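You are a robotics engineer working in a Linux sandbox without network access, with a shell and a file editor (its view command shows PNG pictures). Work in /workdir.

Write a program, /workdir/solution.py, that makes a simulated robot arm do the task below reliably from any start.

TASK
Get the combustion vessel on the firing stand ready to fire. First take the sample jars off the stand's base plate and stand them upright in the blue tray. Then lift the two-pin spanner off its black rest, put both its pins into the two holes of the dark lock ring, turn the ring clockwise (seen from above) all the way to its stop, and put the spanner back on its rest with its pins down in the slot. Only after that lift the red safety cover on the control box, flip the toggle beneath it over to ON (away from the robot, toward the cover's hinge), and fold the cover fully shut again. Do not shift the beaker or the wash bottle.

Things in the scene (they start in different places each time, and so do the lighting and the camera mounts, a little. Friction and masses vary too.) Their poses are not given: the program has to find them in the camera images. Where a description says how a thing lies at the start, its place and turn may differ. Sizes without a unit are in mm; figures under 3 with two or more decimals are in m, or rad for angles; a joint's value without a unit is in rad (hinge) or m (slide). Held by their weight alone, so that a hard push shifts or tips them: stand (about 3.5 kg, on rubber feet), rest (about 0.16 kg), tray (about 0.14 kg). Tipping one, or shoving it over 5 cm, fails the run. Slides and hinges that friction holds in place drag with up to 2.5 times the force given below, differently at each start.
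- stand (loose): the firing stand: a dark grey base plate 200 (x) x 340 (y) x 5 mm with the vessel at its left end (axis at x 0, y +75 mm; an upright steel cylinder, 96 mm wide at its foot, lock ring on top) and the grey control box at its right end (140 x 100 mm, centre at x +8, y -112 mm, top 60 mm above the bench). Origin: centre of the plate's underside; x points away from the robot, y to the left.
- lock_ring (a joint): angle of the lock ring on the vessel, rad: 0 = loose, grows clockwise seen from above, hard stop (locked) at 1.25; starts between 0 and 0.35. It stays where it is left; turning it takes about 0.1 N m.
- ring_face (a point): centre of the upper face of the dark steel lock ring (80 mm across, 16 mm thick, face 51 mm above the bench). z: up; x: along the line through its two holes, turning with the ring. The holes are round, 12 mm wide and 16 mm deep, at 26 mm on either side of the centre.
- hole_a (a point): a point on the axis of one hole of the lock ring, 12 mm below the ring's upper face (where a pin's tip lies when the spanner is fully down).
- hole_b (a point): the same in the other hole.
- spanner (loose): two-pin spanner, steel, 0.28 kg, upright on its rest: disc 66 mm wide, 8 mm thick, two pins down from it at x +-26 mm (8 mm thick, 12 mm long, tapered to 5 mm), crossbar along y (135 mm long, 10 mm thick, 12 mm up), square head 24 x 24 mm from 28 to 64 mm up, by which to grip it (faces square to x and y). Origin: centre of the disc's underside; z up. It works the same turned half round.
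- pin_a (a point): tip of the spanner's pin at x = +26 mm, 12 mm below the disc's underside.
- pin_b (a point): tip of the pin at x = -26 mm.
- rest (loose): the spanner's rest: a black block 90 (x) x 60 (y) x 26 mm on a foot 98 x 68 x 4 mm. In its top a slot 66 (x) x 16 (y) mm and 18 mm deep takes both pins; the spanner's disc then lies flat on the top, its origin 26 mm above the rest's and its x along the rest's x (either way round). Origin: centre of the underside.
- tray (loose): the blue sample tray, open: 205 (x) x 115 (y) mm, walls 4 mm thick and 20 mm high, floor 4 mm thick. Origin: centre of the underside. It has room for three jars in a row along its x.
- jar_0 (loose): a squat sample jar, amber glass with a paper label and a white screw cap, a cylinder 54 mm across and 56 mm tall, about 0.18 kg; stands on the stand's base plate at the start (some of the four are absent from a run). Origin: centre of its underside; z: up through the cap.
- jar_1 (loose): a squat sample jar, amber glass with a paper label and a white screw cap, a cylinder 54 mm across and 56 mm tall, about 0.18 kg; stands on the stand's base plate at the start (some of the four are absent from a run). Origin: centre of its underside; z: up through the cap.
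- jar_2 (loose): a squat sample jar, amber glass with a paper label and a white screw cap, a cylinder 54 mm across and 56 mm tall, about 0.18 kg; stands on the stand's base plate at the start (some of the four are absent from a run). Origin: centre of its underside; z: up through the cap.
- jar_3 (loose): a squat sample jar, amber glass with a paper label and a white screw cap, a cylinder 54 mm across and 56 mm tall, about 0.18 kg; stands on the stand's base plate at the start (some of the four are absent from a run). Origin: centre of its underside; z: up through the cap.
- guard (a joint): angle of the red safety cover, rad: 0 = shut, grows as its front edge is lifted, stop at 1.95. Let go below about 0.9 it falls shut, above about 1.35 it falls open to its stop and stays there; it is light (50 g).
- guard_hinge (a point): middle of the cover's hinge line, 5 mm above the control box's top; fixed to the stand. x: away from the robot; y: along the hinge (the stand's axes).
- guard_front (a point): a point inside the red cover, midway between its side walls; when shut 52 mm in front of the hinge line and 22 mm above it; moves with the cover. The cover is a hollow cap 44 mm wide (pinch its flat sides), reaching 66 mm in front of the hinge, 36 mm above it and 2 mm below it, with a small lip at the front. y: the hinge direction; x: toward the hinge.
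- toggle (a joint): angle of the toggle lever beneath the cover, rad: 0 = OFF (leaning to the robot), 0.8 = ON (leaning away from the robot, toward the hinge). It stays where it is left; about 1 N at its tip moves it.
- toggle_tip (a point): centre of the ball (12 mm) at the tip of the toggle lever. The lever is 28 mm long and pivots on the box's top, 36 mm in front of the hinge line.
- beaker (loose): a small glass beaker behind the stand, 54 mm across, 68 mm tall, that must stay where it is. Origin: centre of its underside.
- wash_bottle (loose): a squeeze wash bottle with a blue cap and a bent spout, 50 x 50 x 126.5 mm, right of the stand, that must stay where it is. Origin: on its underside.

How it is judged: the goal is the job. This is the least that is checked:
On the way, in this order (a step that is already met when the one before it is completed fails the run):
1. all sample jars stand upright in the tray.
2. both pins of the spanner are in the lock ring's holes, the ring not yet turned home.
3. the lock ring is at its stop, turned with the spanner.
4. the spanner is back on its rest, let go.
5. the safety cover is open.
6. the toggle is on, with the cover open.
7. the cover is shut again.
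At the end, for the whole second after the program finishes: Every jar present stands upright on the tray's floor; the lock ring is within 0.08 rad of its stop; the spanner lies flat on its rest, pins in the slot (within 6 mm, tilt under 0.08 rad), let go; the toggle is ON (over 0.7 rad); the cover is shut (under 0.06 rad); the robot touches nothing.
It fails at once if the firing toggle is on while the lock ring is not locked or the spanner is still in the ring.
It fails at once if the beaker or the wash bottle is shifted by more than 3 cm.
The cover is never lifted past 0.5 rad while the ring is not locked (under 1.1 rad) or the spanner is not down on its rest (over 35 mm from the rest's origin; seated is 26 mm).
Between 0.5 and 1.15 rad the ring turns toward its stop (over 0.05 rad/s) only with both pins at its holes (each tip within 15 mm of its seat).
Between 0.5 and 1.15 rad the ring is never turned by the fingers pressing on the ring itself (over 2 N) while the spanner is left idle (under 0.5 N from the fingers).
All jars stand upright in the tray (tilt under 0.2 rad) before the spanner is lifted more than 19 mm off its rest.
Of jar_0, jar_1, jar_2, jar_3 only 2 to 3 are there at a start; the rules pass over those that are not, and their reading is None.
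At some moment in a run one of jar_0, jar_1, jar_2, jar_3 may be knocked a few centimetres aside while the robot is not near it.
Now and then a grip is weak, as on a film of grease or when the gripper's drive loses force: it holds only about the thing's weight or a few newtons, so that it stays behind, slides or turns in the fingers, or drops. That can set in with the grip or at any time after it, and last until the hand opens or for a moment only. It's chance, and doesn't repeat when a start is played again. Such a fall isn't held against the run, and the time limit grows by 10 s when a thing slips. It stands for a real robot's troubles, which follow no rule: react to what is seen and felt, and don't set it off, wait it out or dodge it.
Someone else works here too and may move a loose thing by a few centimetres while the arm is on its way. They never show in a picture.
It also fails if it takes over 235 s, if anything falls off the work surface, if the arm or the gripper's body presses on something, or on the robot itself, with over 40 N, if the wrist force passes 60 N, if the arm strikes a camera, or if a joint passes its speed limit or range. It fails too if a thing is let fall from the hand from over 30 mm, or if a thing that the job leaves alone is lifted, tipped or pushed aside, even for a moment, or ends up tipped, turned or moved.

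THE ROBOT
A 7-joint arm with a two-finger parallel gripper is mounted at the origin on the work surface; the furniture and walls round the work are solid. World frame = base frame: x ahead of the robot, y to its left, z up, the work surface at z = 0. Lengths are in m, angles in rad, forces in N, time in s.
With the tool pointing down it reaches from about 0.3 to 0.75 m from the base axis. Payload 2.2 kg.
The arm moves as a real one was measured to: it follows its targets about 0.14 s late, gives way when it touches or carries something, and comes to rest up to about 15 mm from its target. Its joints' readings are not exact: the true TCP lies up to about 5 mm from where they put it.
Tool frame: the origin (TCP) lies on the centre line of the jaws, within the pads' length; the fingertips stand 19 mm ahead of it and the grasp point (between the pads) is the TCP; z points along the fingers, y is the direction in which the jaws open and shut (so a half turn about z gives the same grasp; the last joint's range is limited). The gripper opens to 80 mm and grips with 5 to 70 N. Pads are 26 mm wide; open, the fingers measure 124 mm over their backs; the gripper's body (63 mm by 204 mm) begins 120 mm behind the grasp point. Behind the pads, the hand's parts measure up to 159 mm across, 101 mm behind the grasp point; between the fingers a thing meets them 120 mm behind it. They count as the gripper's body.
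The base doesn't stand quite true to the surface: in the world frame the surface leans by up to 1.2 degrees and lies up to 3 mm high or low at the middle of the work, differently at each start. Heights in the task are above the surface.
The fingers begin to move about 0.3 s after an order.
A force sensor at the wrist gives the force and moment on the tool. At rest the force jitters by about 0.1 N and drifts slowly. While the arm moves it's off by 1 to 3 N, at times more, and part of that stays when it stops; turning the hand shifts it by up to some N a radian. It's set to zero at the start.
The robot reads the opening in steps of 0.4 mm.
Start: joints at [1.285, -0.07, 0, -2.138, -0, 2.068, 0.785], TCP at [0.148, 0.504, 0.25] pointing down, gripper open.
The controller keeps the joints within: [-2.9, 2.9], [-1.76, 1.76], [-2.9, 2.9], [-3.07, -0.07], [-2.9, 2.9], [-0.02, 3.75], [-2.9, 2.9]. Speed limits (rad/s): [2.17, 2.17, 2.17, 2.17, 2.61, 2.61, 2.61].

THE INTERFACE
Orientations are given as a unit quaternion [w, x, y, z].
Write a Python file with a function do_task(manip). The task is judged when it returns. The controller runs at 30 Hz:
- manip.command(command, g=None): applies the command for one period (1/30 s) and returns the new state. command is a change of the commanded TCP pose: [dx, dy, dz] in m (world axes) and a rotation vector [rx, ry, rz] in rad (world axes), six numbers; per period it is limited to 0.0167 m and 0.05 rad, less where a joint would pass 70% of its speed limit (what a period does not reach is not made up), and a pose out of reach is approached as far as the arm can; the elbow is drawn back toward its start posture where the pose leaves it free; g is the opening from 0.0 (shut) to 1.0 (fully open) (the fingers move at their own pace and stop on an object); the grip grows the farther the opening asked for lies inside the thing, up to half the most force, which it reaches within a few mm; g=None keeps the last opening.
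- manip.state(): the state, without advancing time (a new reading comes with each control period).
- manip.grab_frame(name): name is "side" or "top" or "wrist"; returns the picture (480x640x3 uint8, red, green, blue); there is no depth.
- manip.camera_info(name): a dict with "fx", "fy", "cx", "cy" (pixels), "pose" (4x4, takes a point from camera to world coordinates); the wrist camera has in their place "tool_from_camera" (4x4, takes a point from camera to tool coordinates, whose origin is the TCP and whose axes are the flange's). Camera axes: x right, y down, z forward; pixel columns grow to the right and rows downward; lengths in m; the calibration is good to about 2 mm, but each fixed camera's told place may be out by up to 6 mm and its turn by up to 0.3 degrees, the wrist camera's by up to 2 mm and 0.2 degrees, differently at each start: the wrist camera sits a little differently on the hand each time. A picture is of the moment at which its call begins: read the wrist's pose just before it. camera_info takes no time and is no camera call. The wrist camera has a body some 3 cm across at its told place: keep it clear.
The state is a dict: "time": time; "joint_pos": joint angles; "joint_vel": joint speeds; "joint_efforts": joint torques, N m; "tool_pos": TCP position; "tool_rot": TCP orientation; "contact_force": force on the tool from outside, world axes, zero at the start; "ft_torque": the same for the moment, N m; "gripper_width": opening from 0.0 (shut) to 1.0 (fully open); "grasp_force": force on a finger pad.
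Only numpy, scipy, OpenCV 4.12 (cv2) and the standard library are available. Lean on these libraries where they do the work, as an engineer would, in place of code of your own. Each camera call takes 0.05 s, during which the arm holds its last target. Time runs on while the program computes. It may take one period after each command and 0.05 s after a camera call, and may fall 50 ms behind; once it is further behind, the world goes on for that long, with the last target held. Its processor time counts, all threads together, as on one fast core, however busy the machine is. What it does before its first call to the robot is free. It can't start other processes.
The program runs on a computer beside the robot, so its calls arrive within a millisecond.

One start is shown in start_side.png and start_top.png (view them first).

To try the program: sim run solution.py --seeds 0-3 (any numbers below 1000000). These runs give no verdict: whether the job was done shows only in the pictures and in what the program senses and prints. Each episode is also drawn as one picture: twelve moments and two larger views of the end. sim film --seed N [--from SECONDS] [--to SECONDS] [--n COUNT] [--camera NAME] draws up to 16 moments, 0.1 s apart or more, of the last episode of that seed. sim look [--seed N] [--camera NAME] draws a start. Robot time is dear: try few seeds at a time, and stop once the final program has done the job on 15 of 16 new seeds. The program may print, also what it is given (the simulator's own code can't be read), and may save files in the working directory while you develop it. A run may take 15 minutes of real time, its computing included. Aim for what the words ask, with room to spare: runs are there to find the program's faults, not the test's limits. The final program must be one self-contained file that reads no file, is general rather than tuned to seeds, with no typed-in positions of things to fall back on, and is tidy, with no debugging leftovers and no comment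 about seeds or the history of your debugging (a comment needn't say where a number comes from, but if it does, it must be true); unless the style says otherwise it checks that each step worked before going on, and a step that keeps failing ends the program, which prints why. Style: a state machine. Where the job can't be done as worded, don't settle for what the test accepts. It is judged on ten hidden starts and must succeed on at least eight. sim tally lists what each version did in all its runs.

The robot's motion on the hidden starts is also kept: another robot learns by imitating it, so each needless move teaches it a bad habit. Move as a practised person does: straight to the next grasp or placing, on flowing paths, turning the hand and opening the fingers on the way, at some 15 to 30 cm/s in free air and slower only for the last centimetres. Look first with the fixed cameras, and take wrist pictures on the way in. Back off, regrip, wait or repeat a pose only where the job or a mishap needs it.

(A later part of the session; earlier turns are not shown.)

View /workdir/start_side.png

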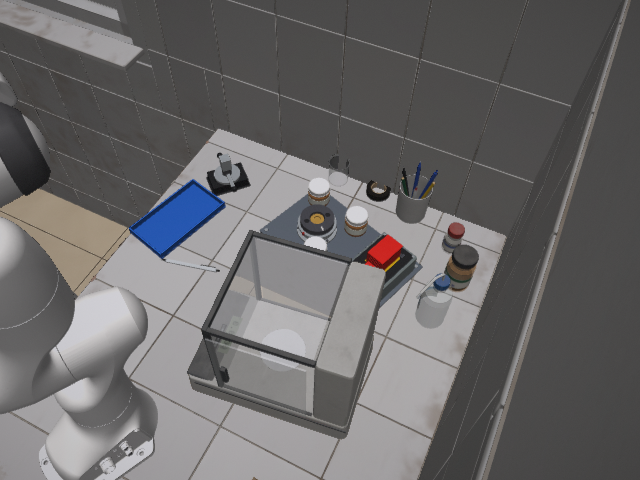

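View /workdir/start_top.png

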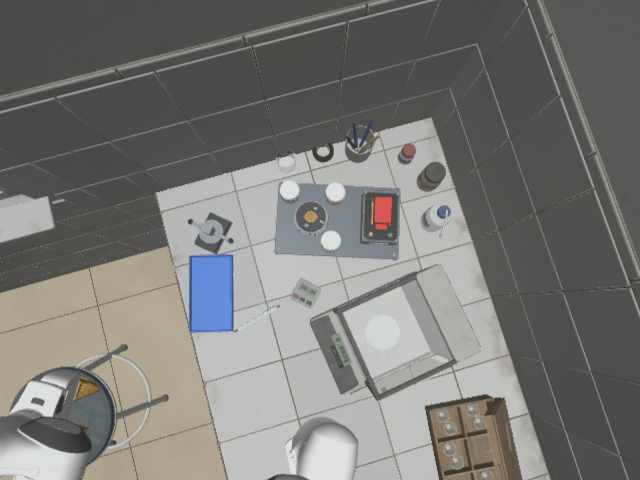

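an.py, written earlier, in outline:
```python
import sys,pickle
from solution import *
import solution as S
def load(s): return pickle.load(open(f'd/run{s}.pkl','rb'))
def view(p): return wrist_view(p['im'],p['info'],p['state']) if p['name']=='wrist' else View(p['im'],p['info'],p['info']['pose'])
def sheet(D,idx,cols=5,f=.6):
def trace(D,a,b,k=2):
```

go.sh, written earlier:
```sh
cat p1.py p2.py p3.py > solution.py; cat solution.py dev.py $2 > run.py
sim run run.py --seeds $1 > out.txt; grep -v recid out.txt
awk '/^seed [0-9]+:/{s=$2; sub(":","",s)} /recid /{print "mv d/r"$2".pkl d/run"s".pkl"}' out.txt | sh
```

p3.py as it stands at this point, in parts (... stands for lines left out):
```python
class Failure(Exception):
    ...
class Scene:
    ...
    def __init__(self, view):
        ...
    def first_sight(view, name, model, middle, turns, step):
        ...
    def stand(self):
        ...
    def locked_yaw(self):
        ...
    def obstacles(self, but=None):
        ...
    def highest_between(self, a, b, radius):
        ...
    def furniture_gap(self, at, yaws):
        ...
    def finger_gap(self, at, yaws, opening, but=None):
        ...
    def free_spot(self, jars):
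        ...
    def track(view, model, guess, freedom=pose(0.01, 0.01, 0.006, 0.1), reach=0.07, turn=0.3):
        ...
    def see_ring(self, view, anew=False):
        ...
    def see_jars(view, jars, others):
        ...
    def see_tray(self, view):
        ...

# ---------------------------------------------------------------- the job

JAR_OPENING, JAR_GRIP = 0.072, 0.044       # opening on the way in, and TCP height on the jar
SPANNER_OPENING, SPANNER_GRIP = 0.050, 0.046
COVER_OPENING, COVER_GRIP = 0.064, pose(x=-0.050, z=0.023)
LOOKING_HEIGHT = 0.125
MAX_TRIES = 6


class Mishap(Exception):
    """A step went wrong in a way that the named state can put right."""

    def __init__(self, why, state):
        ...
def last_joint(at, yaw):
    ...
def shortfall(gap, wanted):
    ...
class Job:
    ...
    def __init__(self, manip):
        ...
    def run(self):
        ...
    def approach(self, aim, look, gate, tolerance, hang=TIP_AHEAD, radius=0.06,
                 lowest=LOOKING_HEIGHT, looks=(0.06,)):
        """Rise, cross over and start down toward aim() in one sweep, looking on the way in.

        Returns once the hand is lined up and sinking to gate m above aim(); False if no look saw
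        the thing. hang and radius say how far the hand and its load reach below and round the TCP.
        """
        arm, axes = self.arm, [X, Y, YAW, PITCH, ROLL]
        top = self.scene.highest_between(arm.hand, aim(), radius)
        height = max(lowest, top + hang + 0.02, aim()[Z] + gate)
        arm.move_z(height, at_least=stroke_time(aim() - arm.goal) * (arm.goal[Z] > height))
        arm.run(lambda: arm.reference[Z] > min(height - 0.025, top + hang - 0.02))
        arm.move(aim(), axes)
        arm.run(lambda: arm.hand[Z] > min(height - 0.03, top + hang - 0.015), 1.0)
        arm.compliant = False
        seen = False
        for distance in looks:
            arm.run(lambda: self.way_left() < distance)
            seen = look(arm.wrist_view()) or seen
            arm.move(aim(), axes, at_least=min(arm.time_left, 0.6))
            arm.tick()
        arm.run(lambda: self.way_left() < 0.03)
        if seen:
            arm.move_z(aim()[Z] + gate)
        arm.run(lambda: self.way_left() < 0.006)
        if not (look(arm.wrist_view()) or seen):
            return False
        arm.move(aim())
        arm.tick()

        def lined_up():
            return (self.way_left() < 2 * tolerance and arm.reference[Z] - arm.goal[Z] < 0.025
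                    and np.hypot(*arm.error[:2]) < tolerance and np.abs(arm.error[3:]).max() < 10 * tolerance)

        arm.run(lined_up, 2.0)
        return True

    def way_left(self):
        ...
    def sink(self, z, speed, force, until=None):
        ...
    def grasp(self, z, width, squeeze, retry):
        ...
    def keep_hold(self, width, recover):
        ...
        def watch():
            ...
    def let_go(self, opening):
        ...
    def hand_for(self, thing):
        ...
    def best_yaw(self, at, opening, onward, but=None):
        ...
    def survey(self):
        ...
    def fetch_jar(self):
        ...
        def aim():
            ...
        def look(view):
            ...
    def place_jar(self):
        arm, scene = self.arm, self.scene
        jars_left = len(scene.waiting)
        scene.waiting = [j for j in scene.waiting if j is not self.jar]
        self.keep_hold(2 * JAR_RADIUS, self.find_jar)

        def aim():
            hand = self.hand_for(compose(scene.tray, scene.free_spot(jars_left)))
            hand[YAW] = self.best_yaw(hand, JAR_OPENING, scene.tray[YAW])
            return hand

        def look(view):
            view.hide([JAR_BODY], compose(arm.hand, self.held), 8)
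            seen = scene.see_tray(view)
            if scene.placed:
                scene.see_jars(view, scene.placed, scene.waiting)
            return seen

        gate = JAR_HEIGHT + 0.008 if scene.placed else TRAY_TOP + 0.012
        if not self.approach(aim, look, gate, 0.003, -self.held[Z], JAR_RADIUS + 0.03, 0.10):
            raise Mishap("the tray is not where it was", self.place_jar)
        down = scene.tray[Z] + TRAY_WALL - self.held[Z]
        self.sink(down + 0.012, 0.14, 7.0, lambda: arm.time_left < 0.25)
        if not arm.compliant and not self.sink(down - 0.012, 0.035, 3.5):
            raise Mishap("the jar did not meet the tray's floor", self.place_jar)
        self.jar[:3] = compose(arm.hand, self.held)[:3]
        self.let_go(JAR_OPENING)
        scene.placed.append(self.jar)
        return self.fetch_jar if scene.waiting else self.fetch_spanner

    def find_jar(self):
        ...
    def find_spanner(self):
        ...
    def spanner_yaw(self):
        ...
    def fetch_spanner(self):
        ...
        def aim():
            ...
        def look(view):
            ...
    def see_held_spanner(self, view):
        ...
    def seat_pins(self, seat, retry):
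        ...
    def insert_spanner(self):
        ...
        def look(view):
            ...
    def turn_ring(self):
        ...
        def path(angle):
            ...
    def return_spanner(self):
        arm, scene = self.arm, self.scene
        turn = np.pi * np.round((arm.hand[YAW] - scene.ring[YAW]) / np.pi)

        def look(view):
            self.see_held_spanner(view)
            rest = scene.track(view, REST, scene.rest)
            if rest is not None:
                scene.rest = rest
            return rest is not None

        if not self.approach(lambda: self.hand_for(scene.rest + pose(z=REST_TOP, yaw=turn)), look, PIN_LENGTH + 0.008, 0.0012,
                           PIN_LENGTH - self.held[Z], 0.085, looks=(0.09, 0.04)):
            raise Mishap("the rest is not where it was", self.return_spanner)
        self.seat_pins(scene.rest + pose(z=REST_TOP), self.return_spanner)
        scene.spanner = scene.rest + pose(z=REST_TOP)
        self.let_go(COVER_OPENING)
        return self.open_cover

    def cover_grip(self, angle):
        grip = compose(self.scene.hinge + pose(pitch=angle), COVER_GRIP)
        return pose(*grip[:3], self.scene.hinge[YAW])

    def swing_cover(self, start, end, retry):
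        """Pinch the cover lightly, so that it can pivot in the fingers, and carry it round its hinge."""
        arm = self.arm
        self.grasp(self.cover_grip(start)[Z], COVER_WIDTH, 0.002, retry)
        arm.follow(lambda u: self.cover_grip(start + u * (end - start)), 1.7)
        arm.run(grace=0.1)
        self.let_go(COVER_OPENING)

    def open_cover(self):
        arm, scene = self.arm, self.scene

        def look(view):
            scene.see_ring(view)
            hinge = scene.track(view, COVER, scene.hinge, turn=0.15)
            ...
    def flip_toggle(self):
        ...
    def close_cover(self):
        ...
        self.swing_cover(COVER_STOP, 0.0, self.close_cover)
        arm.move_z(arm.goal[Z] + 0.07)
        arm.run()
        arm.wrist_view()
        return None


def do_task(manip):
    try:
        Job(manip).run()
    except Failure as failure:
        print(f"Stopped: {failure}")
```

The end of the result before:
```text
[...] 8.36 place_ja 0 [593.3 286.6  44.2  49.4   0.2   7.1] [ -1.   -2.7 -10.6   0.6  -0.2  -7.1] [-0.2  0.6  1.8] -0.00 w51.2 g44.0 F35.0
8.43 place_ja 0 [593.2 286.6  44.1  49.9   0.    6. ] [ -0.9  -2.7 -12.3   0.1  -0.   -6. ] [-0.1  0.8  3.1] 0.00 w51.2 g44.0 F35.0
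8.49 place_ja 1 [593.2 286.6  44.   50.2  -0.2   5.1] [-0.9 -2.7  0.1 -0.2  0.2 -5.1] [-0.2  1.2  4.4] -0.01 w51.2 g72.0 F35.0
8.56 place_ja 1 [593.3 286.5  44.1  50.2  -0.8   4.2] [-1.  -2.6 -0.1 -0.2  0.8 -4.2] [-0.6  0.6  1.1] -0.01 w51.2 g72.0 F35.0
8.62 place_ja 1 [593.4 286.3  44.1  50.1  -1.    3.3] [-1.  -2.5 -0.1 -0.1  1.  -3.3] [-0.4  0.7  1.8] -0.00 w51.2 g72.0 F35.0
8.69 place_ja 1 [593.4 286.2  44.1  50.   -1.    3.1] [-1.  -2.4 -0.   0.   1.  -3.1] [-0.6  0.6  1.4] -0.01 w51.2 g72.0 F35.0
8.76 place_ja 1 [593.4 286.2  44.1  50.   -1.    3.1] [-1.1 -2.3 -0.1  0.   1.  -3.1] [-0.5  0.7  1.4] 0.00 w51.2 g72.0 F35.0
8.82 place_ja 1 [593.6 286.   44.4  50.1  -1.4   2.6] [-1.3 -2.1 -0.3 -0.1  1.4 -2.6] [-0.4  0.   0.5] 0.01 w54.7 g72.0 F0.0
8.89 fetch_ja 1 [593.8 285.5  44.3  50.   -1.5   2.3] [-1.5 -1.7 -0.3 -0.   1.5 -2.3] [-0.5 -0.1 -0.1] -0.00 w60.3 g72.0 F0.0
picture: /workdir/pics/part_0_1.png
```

```bash
cd /workdir; cat > ed.py <<'E'
def edit(fn,pairs):
    s=open(fn).read()
    for a,b in pairs:
        assert s.count(a)==1,(s.count(a),a)
        s=s.replace(a,b)
    open(fn,'w').write(s)
def between(fn,a,b,new):
    s=open(fn).read();i=s.index(a);j=s.index(b,i);open(fn,'w').write(s[:i]+new+s[j:])
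E
python3 - <<'E'
from ed import *
edit('p3.py',[('''        arm.run(lambda: arm.reference[Z] > min(height - 0.025, top + hang - 0.02))
        arm.move(aim(), axes)
        arm.run(lambda: arm.hand[Z] > min(height - 0.03, top + hang - 0.015), 1.0)
''','''        lifted = min(arm.hand[Z] + 0.006, height - 0.015)
        arm.run(lambda: arm.reference[Z] > top + hang - 0.02 and arm.hand[Z] > lifted, 1.0)
        arm.move(aim(), axes)
'''),('        arm.move(aim())\n','        arm.move(aim() + pose(z=gate))\n'),
('arm.reference[Z] - arm.goal[Z] < 0.025','arm.reference[Z] - arm.goal[Z] < 6 * tolerance'),
('self.sink(down - 0.012, 0.035, 3.5)','self.sink(down - 0.014, 0.035, 3.0)'),
])
between('p3.py','    def swing_cover','def do_task','''    def pinch(self, width, retry):
        """Close the fingers lightly, so that the thing can pivot between them."""
        arm = self.arm
        arm.opening = width - 0.0004
        arm.run(lambda: arm.width < width + 0.003, 1.2)
        arm.compliant = True
        if not arm.run(lambda: arm.state["grasp_force"] > 3.0 and arm.width < width + 0.0005, 0.6):
            raise Mishap("the fingers did not close on the thing", retry)

    def swing_cover(self, start, end, retry):
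        """Pinch the cover's sides and carry it round its hinge."""
        arm = self.arm
        arm.move(self.cover_grip(start), speed=0.18)
        arm.run(lambda: arm.time_left < 0.15)
        self.pinch(COVER_WIDTH, retry)
        arm.compliant = False
        arm.follow(lambda u: self.cover_grip(start + u * (end - start)), 1.7)
        arm.run(grace=0.1)
        self.let_go(COVER_OPENING)

    def reach_cover(self):
        arm, scene = self.arm, self.scene

        def look(view):
            scene.see_ring(view)
            hinge = scene.track(view, COVER, scene.hinge, turn=0.15)
            if hinge is not None:
                scene.hinge = hinge
            return hinge is not None

        if not self.approach(lambda: self.cover_grip(0.0), look, 0.042, 0.003, lowest=0.145, looks=(0.18, 0.05)):
            raise Mishap("the cover is not where it was", self.reach_cover)
        return self.open_cover

    def open_cover(self):
        self.swing_cover(0.0, 1.88, self.reach_cover)
        return self.flip_toggle

    def flip_toggle(self):
        arm, scene = self.arm, self.scene
        arm.move(compose(scene.hinge, pose(x=-0.050, z=0.032)), speed=0.18)
        arm.run(lambda: self.way_left() < 0.02)
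        arm.wrist_view()
        arm.run()
        arm.wrist_view()
        self.pinch(0.012, self.flip_toggle)
        before = arm.wrench(4)[:2]
        forward = turned(np.array([1.0, 0.0]), scene.hinge[YAW])
        arm.compliant = False
        arm.move(compose(scene.hinge, pose(x=-0.016, z=0.032)), speed=0.06)
        arm.run(lambda: (before - arm.wrench()[:2]) @ forward > 6.0, 0.3)
        arm.halt([X, Y])
        self.let_go(COVER_OPENING)
        arm.run(lambda: arm.width > 0.045, 1.0)
        arm.wrist_view()
        return self.close_cover

    def close_cover(self):
        arm, scene = self.arm, self.scene
        self.swing_cover(COVER_STOP, 0.0, self.close_cover)
        arm.move_z(arm.goal[Z] + 0.07)
        arm.run()
        arm.wrist_view()
        return None


''')
edit('p3.py',[('''        self.let_go(COVER_OPENING)
        return self.open_cover

    def cover_grip''','''        self.let_go(COVER_OPENING)
        return self.reach_cover

    def cover_grip'''),('MAX_TRIES = 6','MAX_TRIES = 2')])
E
sh go.sh 2; python3 an.py 2; python3 -c "
from an import *
D=load(2);t=[e[0] for e in D['ev'] if e[1]=='open_cover'][0];trace(D,t,100,3);n=len(D['pics']);sheet(D,range(n-9,n),3,1)"
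```

View /workdir/pics/a.png

View /workdir/pics/b.png

View /workdir/pics/part_0_1.png

```text
seed 2: ran (47.48 s, 0.42 s of it while the program computed)
  peaks (forces smoothed over 0.04 s; joint_speed as a share of its limit): {'wrist_N': 8.57, 'joint_speed': 0.58}; upsets: ['tray was moved 19 mm at 2.8 s', 'jar_3 knocked at 46.0 s']
  printed:
    43.8 s, open_cover: the fingers did not close on the thing
    46.0 s, open_cover: the fingers did not close on the thing
    Stopped: open_cover keeps failing: the fingers did not close on the thing
    end 46.0
seed 2 drawn, picture: /workdir/pics/film_18_2.png
1 run
0.00 survey
0.27 fetch_jar
4.83 place_jar
8.07 touch 13.9 mm above target; off [-0.4 -0.2  0.   1.1 -0.5  0.9]
8.47 fetch_jar
12.23 place_jar
16.17 touch 18.2 mm above target; off [ 1.1  0.1  0.  -2.1 -3.7  0. ]
16.57 fetch_jar
20.23 place_jar
24.00 touch 15.9 mm above target; off [-0.5 -0.5  0.   0.6 -3.4 -0.9]
24.40 fetch_spanner
27.87 insert_spanner
31.68 touch 10.0 mm above target; off [ 1.  -0.7  0.   6.2 -1.3  0.1]
31.68 turn_ring
33.88 return_spanner
38.07 touch 12.5 mm above target; off [ 1.2  0.8  0.   0.  -0.3  0.1]
38.47 reach_cover
42.08 open_cover
43.78 reach_cover
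44.70 open_cover
0 0.0 TRAY [547.8 290.1   0.   -9.5   0.    0. ] 1.00
0 0.0 LOADED_REST [ 384.8  295.5    0.  -390.9    0.     0. ] 0.83
0 0.0 BRASS_BOSS [594.   52.8  51.    0.    0.    0. ] 1.00
0 0.0 COVER [ 655.3 -132.6   65.    49.2    0.     0. ] 1.00
1 2.8 RING [ 583.7   48.1   48.3 -601.1    0.     0. ] 0.92
1 2.8 CAP [518.1 104.9   2.3   0.    0.    0. ] 0.73
2 3.4 RING [ 583.2   48.8   46.5 -602.     0.     0. ] 0.96
2 3.4 CAP [549.1 -43.7   0.5   0.    0.    0. ] 0.98
2 3.4 CAP [518.8 103.8   0.5   0.    0.    0. ] 0.66
3 6.0 TRAY [552.6 277.4  -4.3  -6.7   0.    0. ] 0.89
4 6.3 TRAY [552.5 275.3  -2.   -6.9   0.    0. ] 0.98
5 10.1 RING [ 583.4   48.8   50.2 -606.8    0.     0. ] 0.85
5 10.1 CAP [649.1  -0.3   4.2   0.    0.    0. ] 0.93
5 10.1 CAP [557.2 -39.4   4.2   0.    0.    0. ] 0.75
6 10.4 RING [ 583.5   49.5   50.  -601.4    0.     0. ] 0.94
6 10.4 CAP [649.3  -0.4   4.    0.    0.    0. ] 0.83
7 13.9 TRAY [551.3 276.3  -2.6  -7.7   0.    0. ] 0.86
7 13.9 CAP [612.6 276.3   1.2   0.    0.    0. ] 0.86
8 14.3 TRAY [552.4 274.9  -2.1  -6.3   0.    0. ] 0.97
8 14.3 CAP [614.  272.9   1.7   0.    0.    0. ] 0.52
9 18.3 RING [ 584.1   47.8   47.3 -598.1    0.     0. ] 0.79
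10 18.8 RING [ 584.4   48.8   46.3 -598.5    0.     0. ] 0.93
10 18.8 CAP [550.7 -44.    0.3   0.    0.    0. ] 0.96
11 22.1 TRAY [551.5 275.7  -4.6  -9.2   0.    0. ] 1.00
11 22.1 CAP [552.9 274.6   1.4   0.    0.    0. ] 0.73
12 22.5 TRAY [515.5 274.9  -2.8  -8.2   0.    0. ] 0.96
12 22.5 CAP [553.  273.2   3.2   0.    0.    0. ] 0.73
12 22.5 CAP [610.1 270.9   3.2   0.    0.    0. ] 0.73
13 25.3 LOADED_REST [ 368.9  289.7   -4.7 -391.2    0.     0. ] 0.90
14 25.7 LOADED_REST [ 370.9  289.6   -4.9 -386.4    0.     0. ] 0.92
15 29.5 SPANNER [ 496.2  135.6   88.1 -518.7   -0.3   -3.4] 1.00
15 29.5 HEAD_EDGE [ 496.3  135.6  100.1 -518.7   41.8   -3.4] 1.00
15 29.5 RING [ 584.    48.9   45.1 -627.4    0.     0. ] 0.69
16 29.8 SPANNER [ 533.4   94.7   88.2 -557.5   39.6   -2.9] 1.00
16 29.8 HEAD_EDGE [ 533.8   94.5  100.2 -557.5   41.1   -2.9] 1.00
16 29.8 RING [ 583.2   50.3   45.7 -602.4    0.     0. ] 0.86
17 30.1 SPANNER [ 564.2   62.2   87.6 -598.3   23.9   -2.8] 1.00
17 30.1 HEAD_EDGE [ 564.4   62.1   99.6 -598.3   21.7   -2.8] 1.00
17 30.1 RING [ 583.    50.8   46.5 -604.     0.     0. ] 0.82
18 35.6 SPANNER [ 452.   202.3   92.2 -860.9   -0.5   -1.9] 1.00
18 35.6 HEAD_EDGE [ 452.   202.4  104.2 -860.9   -0.4   -1.9] 1.00
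18 35.6 REST [ 357.   299.4   -5.6 -383.9    0.     0. ] 0.94
19 35.9 SPANNER [ 414.9  240.2   90.5 -645.5   -5.5   -4.9] 1.00
19 35.9 HEAD_EDGE [ 414.9  240.3  102.5 -645.5   -5.8   -4.9] 0.90
19 35.9 REST [ 431.8  264.2   -4.6 -700.4    0.     0. ] 0.18
20 36.2 SPANNER [ 385.1  272.8   92.1 -458.8  -11.2   -6. ] 0.94
20 36.2 HEAD_EDGE [ 385.   272.9  104.1 -458.8   -9.1   -6. ] 1.00
20 36.2 REST [ 372.1  290.3   -4.7 -383.9    0.     0. ] 0.97
21 40.6 RING [  583.5    49.6    43.7 -1515.9     0.      0. ] 0.72
21 40.6 COVER [ 596.9 -144.9   57.7  208.3    0.     0. ] 0.00
22 41.2 RING [  583.1    49.7    48.3 -1510.1     0.      0. ] 0.82
22 41.2 COVER [ 644.7 -134.9   58.    61.3    0.     0. ] 0.92
23 41.6 COVER [ 641.9 -134.    58.8   61.     0.     0. ] 0.91
24 44.2 COVER [ 643.1 -133.4   57.6   63.     0.     0. ] 0.68
25 44.3 COVER [ 649.5 -133.1   64.5   64.2    0.     0. ] 0.65
26 44.5 COVER [ 658.7 -132.5   70.7   71.7    0.     0. ] 0.70
42.08 reach_co 0 [ 591.1 -136.   122.4   61.4    8.     2.4] [ 0.9 -1.   1.4 -0.3 -8.  -2.4] [-0.2 -0.1 -0.3] -0.01 w63.8 g64.0 F0.0
42.18 open_cov 0 [ 592.2 -135.8  122.    61.4    4.4    3.7] [-0.2 -1.2 -0.1 -0.3 -4.4 -3.7] [0. 0. 0.] -0.01 w63.8 g64.0 F0.0
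42.28 open_cov 0 [ 593.3 -136.   122.1   60.8    0.4    4.8] [-1.3 -1.  -6.2  0.3 -0.4 -4.8] [-0.3 -0.1  0.6] -0.01 w63.8 g64.0 F0.0
42.38 open_cov 0 [ 594.4 -136.4  121.1   60.    -3.3    5.5] [ -2.4  -0.7 -14.7   1.1   3.3  -5.5] [-0.  -0.4  0.9] -0.01 w63.8 g64.0 F0.0
42.48 open_cov 0 [ 595.4 -136.9  116.2   59.5   -5.2    5. ] [ -3.4  -0.1 -20.2   1.6   5.2  -5. ] [-0.2 -0.4  0.8] -0.01 w63.8 g64.0 F0.0
42.58 open_cov 0 [ 595.  -137.1  106.3   59.5   -3.8    3.9] [ -3.    0.1 -18.9   1.6   3.8  -3.9] [-0.  -0.1  0.2] 0.01 w63.8 g64.0 F0.0
42.68 open_cov 0 [ 593.8 -136.9   94.3   60.1    0.1    3. ] [ -1.8  -0.1 -11.8   1.   -0.1  -3. ] [-0.3 -0.9 -0.5] -0.01 w63.8 g43.6 F0.0
42.78 open_cov 0 [ 592.9 -136.5   84.9   60.9    3.3    2.7] [-0.9 -0.5 -3.1  0.2 -3.3 -2.7] [-0.4  0.1 -0.7] -0.00 w63.8 g43.6 F0.0
42.88 open_cov 0 [ 592.9 -136.3   80.5   61.     3.     3.1] [-0.9 -0.8  1.2 -0.  -3.  -3.1] [ 0.2 -0.1 -0.6] 0.00 w63.8 g43.6 F0.0
42.98 open_cov 0 [ 593.5 -136.8   80.2   61.8    0.6    2.4] [-1.4 -0.3  1.5 -0.8 -0.6 -2.4] [-0.2 -0.2  0. ] 0.02 w60.7 g43.6 F0.0
43.08 open_cov 0 [ 593.8 -137.8   80.2   63.4   -0.7    0.8] [-1.7  0.7  1.5 -2.3  0.7 -0.8] [-0.2 -0.2  0.4] -0.00 w51.5 g43.6 F0.0
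43.18 open_cov 1 [ 594.1 -135.4   80.    67.7   -0.7    2.8] [-2.  -1.6  1.7 -6.7  0.7 -2.8] [0.3 0.5 0.4] 0.03 w44.8 g43.6 F0.0
43.28 open_cov 1 [ 594.1 -135.5   80.    71.    -0.2    1.3] [ -2.1  -1.6   1.8 -10.    0.2  -1.3] [0.  1.1 0.4] -0.04 w43.6 g43.6 F1.9
43.38 open_cov 1 [ 594.1 -135.4   79.9   70.9   -0.7    2.7] [-2.1 -1.6  1.8 -9.8  0.7 -2.7] [-0.3  0.7  0.5] -0.03 w43.6 g43.6 F2.7
43.48 open_cov 1 [ 594.1 -135.4   79.9   71.2   -1.     3.8] [ -2.1  -1.6   1.8 -10.2   1.   -3.8] [-0.2  1.   0.6] -0.04 w43.6 g43.6 F2.7
43.58 open_cov 1 [ 594.1 -135.4   79.9   72.2   -1.2    4.5] [ -2.1  -1.6   1.8 -11.2   1.2  -4.5] [-0.1  0.9  0.7] -0.05 w43.6 g43.6 F2.7
43.68 open_cov 1 [ 594.1 -135.4   79.9   73.3   -1.3    4.9] [ -2.1  -1.6   1.8 -12.3   1.3  -4.9] [-0.3  0.9  0.8] -0.09 w43.6 g43.6 F2.8
43.78 open_cov 1 [ 594.1 -135.4   79.9   74.4   -1.5    5.4] [ -2.1  -1.6   1.9 -13.4   1.5  -5.4] [-0.1  0.9  0.9] -0.08 w43.6 g43.6 F2.8
43.88 reach_co 1 [ 594.1 -135.4   79.8   75.4   -1.7    5.9] [ -2.1  -1.6   2.2 -14.3   1.7  -5.9] [-0.3  1.   1.4] -0.09 w43.6 g43.6 F2.8
43.98 reach_co 1 [ 594.2 -135.4   80.1   76.5   -2.1    6.1] [ -2.2  -1.6   9.2 -15.5   2.1  -6.1] [-0.1  1.  -0.7] -0.10 w43.6 g43.6 F2.9
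44.08 reach_co 1 [ 594.8 -135.4   81.8   78.5   -4.1    5.3] [ -2.7  -1.6  19.4 -17.4   4.1  -5.3] [ 0.8  0.8 -2.6] -0.03 w43.6 g43.6 F3.1
44.18 reach_co 1 [ 596.  -135.4   87.2   80.3   -9.2    3.6] [ -4.   -1.6  28.2 -19.2   9.2  -3.6] [ 2.4  0.2 -4. ] -0.03 w43.6 g43.6 F3.3
44.38 reach_co 0 [ 597.7 -135.6  109.7   76.3  -15.     1. ] [ -4.8  -1.3  23.8 -14.6  15.   -1. ] [ 2.1  0.7 -2.6] -0.01 w43.6 g43.6 F1.7
44.53 reach_co 0 [ 593.2 -136.3  129.9   71.2   -3.     2.3] [ 2.9 -0.2 10.3 -7.9  3.  -2.3] [-0.6  0.5  0.2] -0.00 w43.6 g43.6 F0.3
44.63 reach_co 0 [ 592.6 -137.2  139.5   69.5   -3.8    1.4] [ 7.6  0.9 -0.5 -4.   3.8 -1.4] [-0.8 -0.1  0.7] -0.01 w43.6 g43.6 F0.1
44.73 open_cov 0 [ 594.3 -137.5  142.9   68.6   -5.7   -0.5] [10.1  1.4 -6.8 -0.5  5.7  0.5] [-0.2 -0.1  0.5] 0.00 w43.6 g43.6 F0.0
44.83 open_cov 0 [ 596.  -136.1  142.2   68.9   -5.    -0.7] [ 11.4   0.  -10.4   1.5   5.    0.7] [-0.7 -0.2  0.4] -0.01 w43.6 g43.6 F0.0
44.93 open_cov 0 [ 598.3 -134.4  138.4   70.    -1.5    0.1] [ 10.4  -1.6 -13.5   1.6   1.5  -0.1] [-0.6 -0.4  0.3] -0.01 w43.6 g43.6 F0.0
45.03 open_cov 0 [ 600.5 -133.8  131.5   71.1    5.7    1.4] [  8.3  -2.2 -16.7   0.6  -5.7  -1.4] [-0.4 -0.2  0.2] -0.00 w43.6 g43.6 F0.0
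45.13 open_cov 0 [ 603.4 -135.1  122.3   70.8    8.1    0.7] [  5.4  -1.  -17.6   0.9  -8.1  -0.7] [0.  0.1 0.7] 0.01 w43.6 g43.6 F0.0
45.23 open_cov 0 [ 605.9 -136.3  111.9   70.1    7.5   -0.5] [  3.    0.3 -14.7   1.5  -7.5   0.5] [-2.1  4.1  4.8] -0.03 w43.6 g43.6 F2.9
45.33 open_cov 1 [ 607.5 -134.9  104.4   73.1    6.9   -0.9] [  1.3  -1.1 -10.5  -1.4  -6.9   0.9] [-0.8  1.4  1.6] -0.01 w43.6 g43.6 F1.1
45.43 open_cov 1 [ 607.9 -134.8   99.3   73.4    7.6   -0.6] [ 0.9 -1.2 -5.6 -1.7 -7.6  0.6] [-0.6  1.3  2.2] -0.02 w43.6 g43.6 F1.5
45.53 open_cov 1 [ 608.  -134.8   98.    73.2    7.7    0.1] [ 0.9 -1.2 -4.3 -1.5 -7.7 -0.1] [-0.7  1.1  2.3] -0.01 w43.6 g43.6 F1.6
45.63 open_cov 1 [ 608.  -134.8   98.    72.9    7.4    0.9] [ 0.8 -1.2 -4.3 -1.2 -7.4 -0.9] [-1.2  1.2  2.3] -0.01 w43.6 g43.6 F1.6
45.73 open_cov 1 [ 608.  -134.8   98.    72.6    7.2    1.6] [ 0.8 -1.2 -4.3 -1.  -7.2 -1.6] [-1.1  1.1  2.2] -0.01 w43.6 g43.6 F1.5
45.83 open_cov 1 [ 608.  -134.8   97.9   72.4    7.     2.4] [ 0.8 -1.2 -4.2 -0.7 -7.  -2.4] [-1.2  1.2  2.4] -0.00 w43.6 g43.6 F1.5
45.93 open_cov 1 [ 608.  -134.8   97.9   72.1    6.9    3. ] [ 0.8 -1.2 -4.2 -0.4 -6.9 -3. ] [-1.3  1.2  2.5] -0.01 w43.6 g43.6 F1.5
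```

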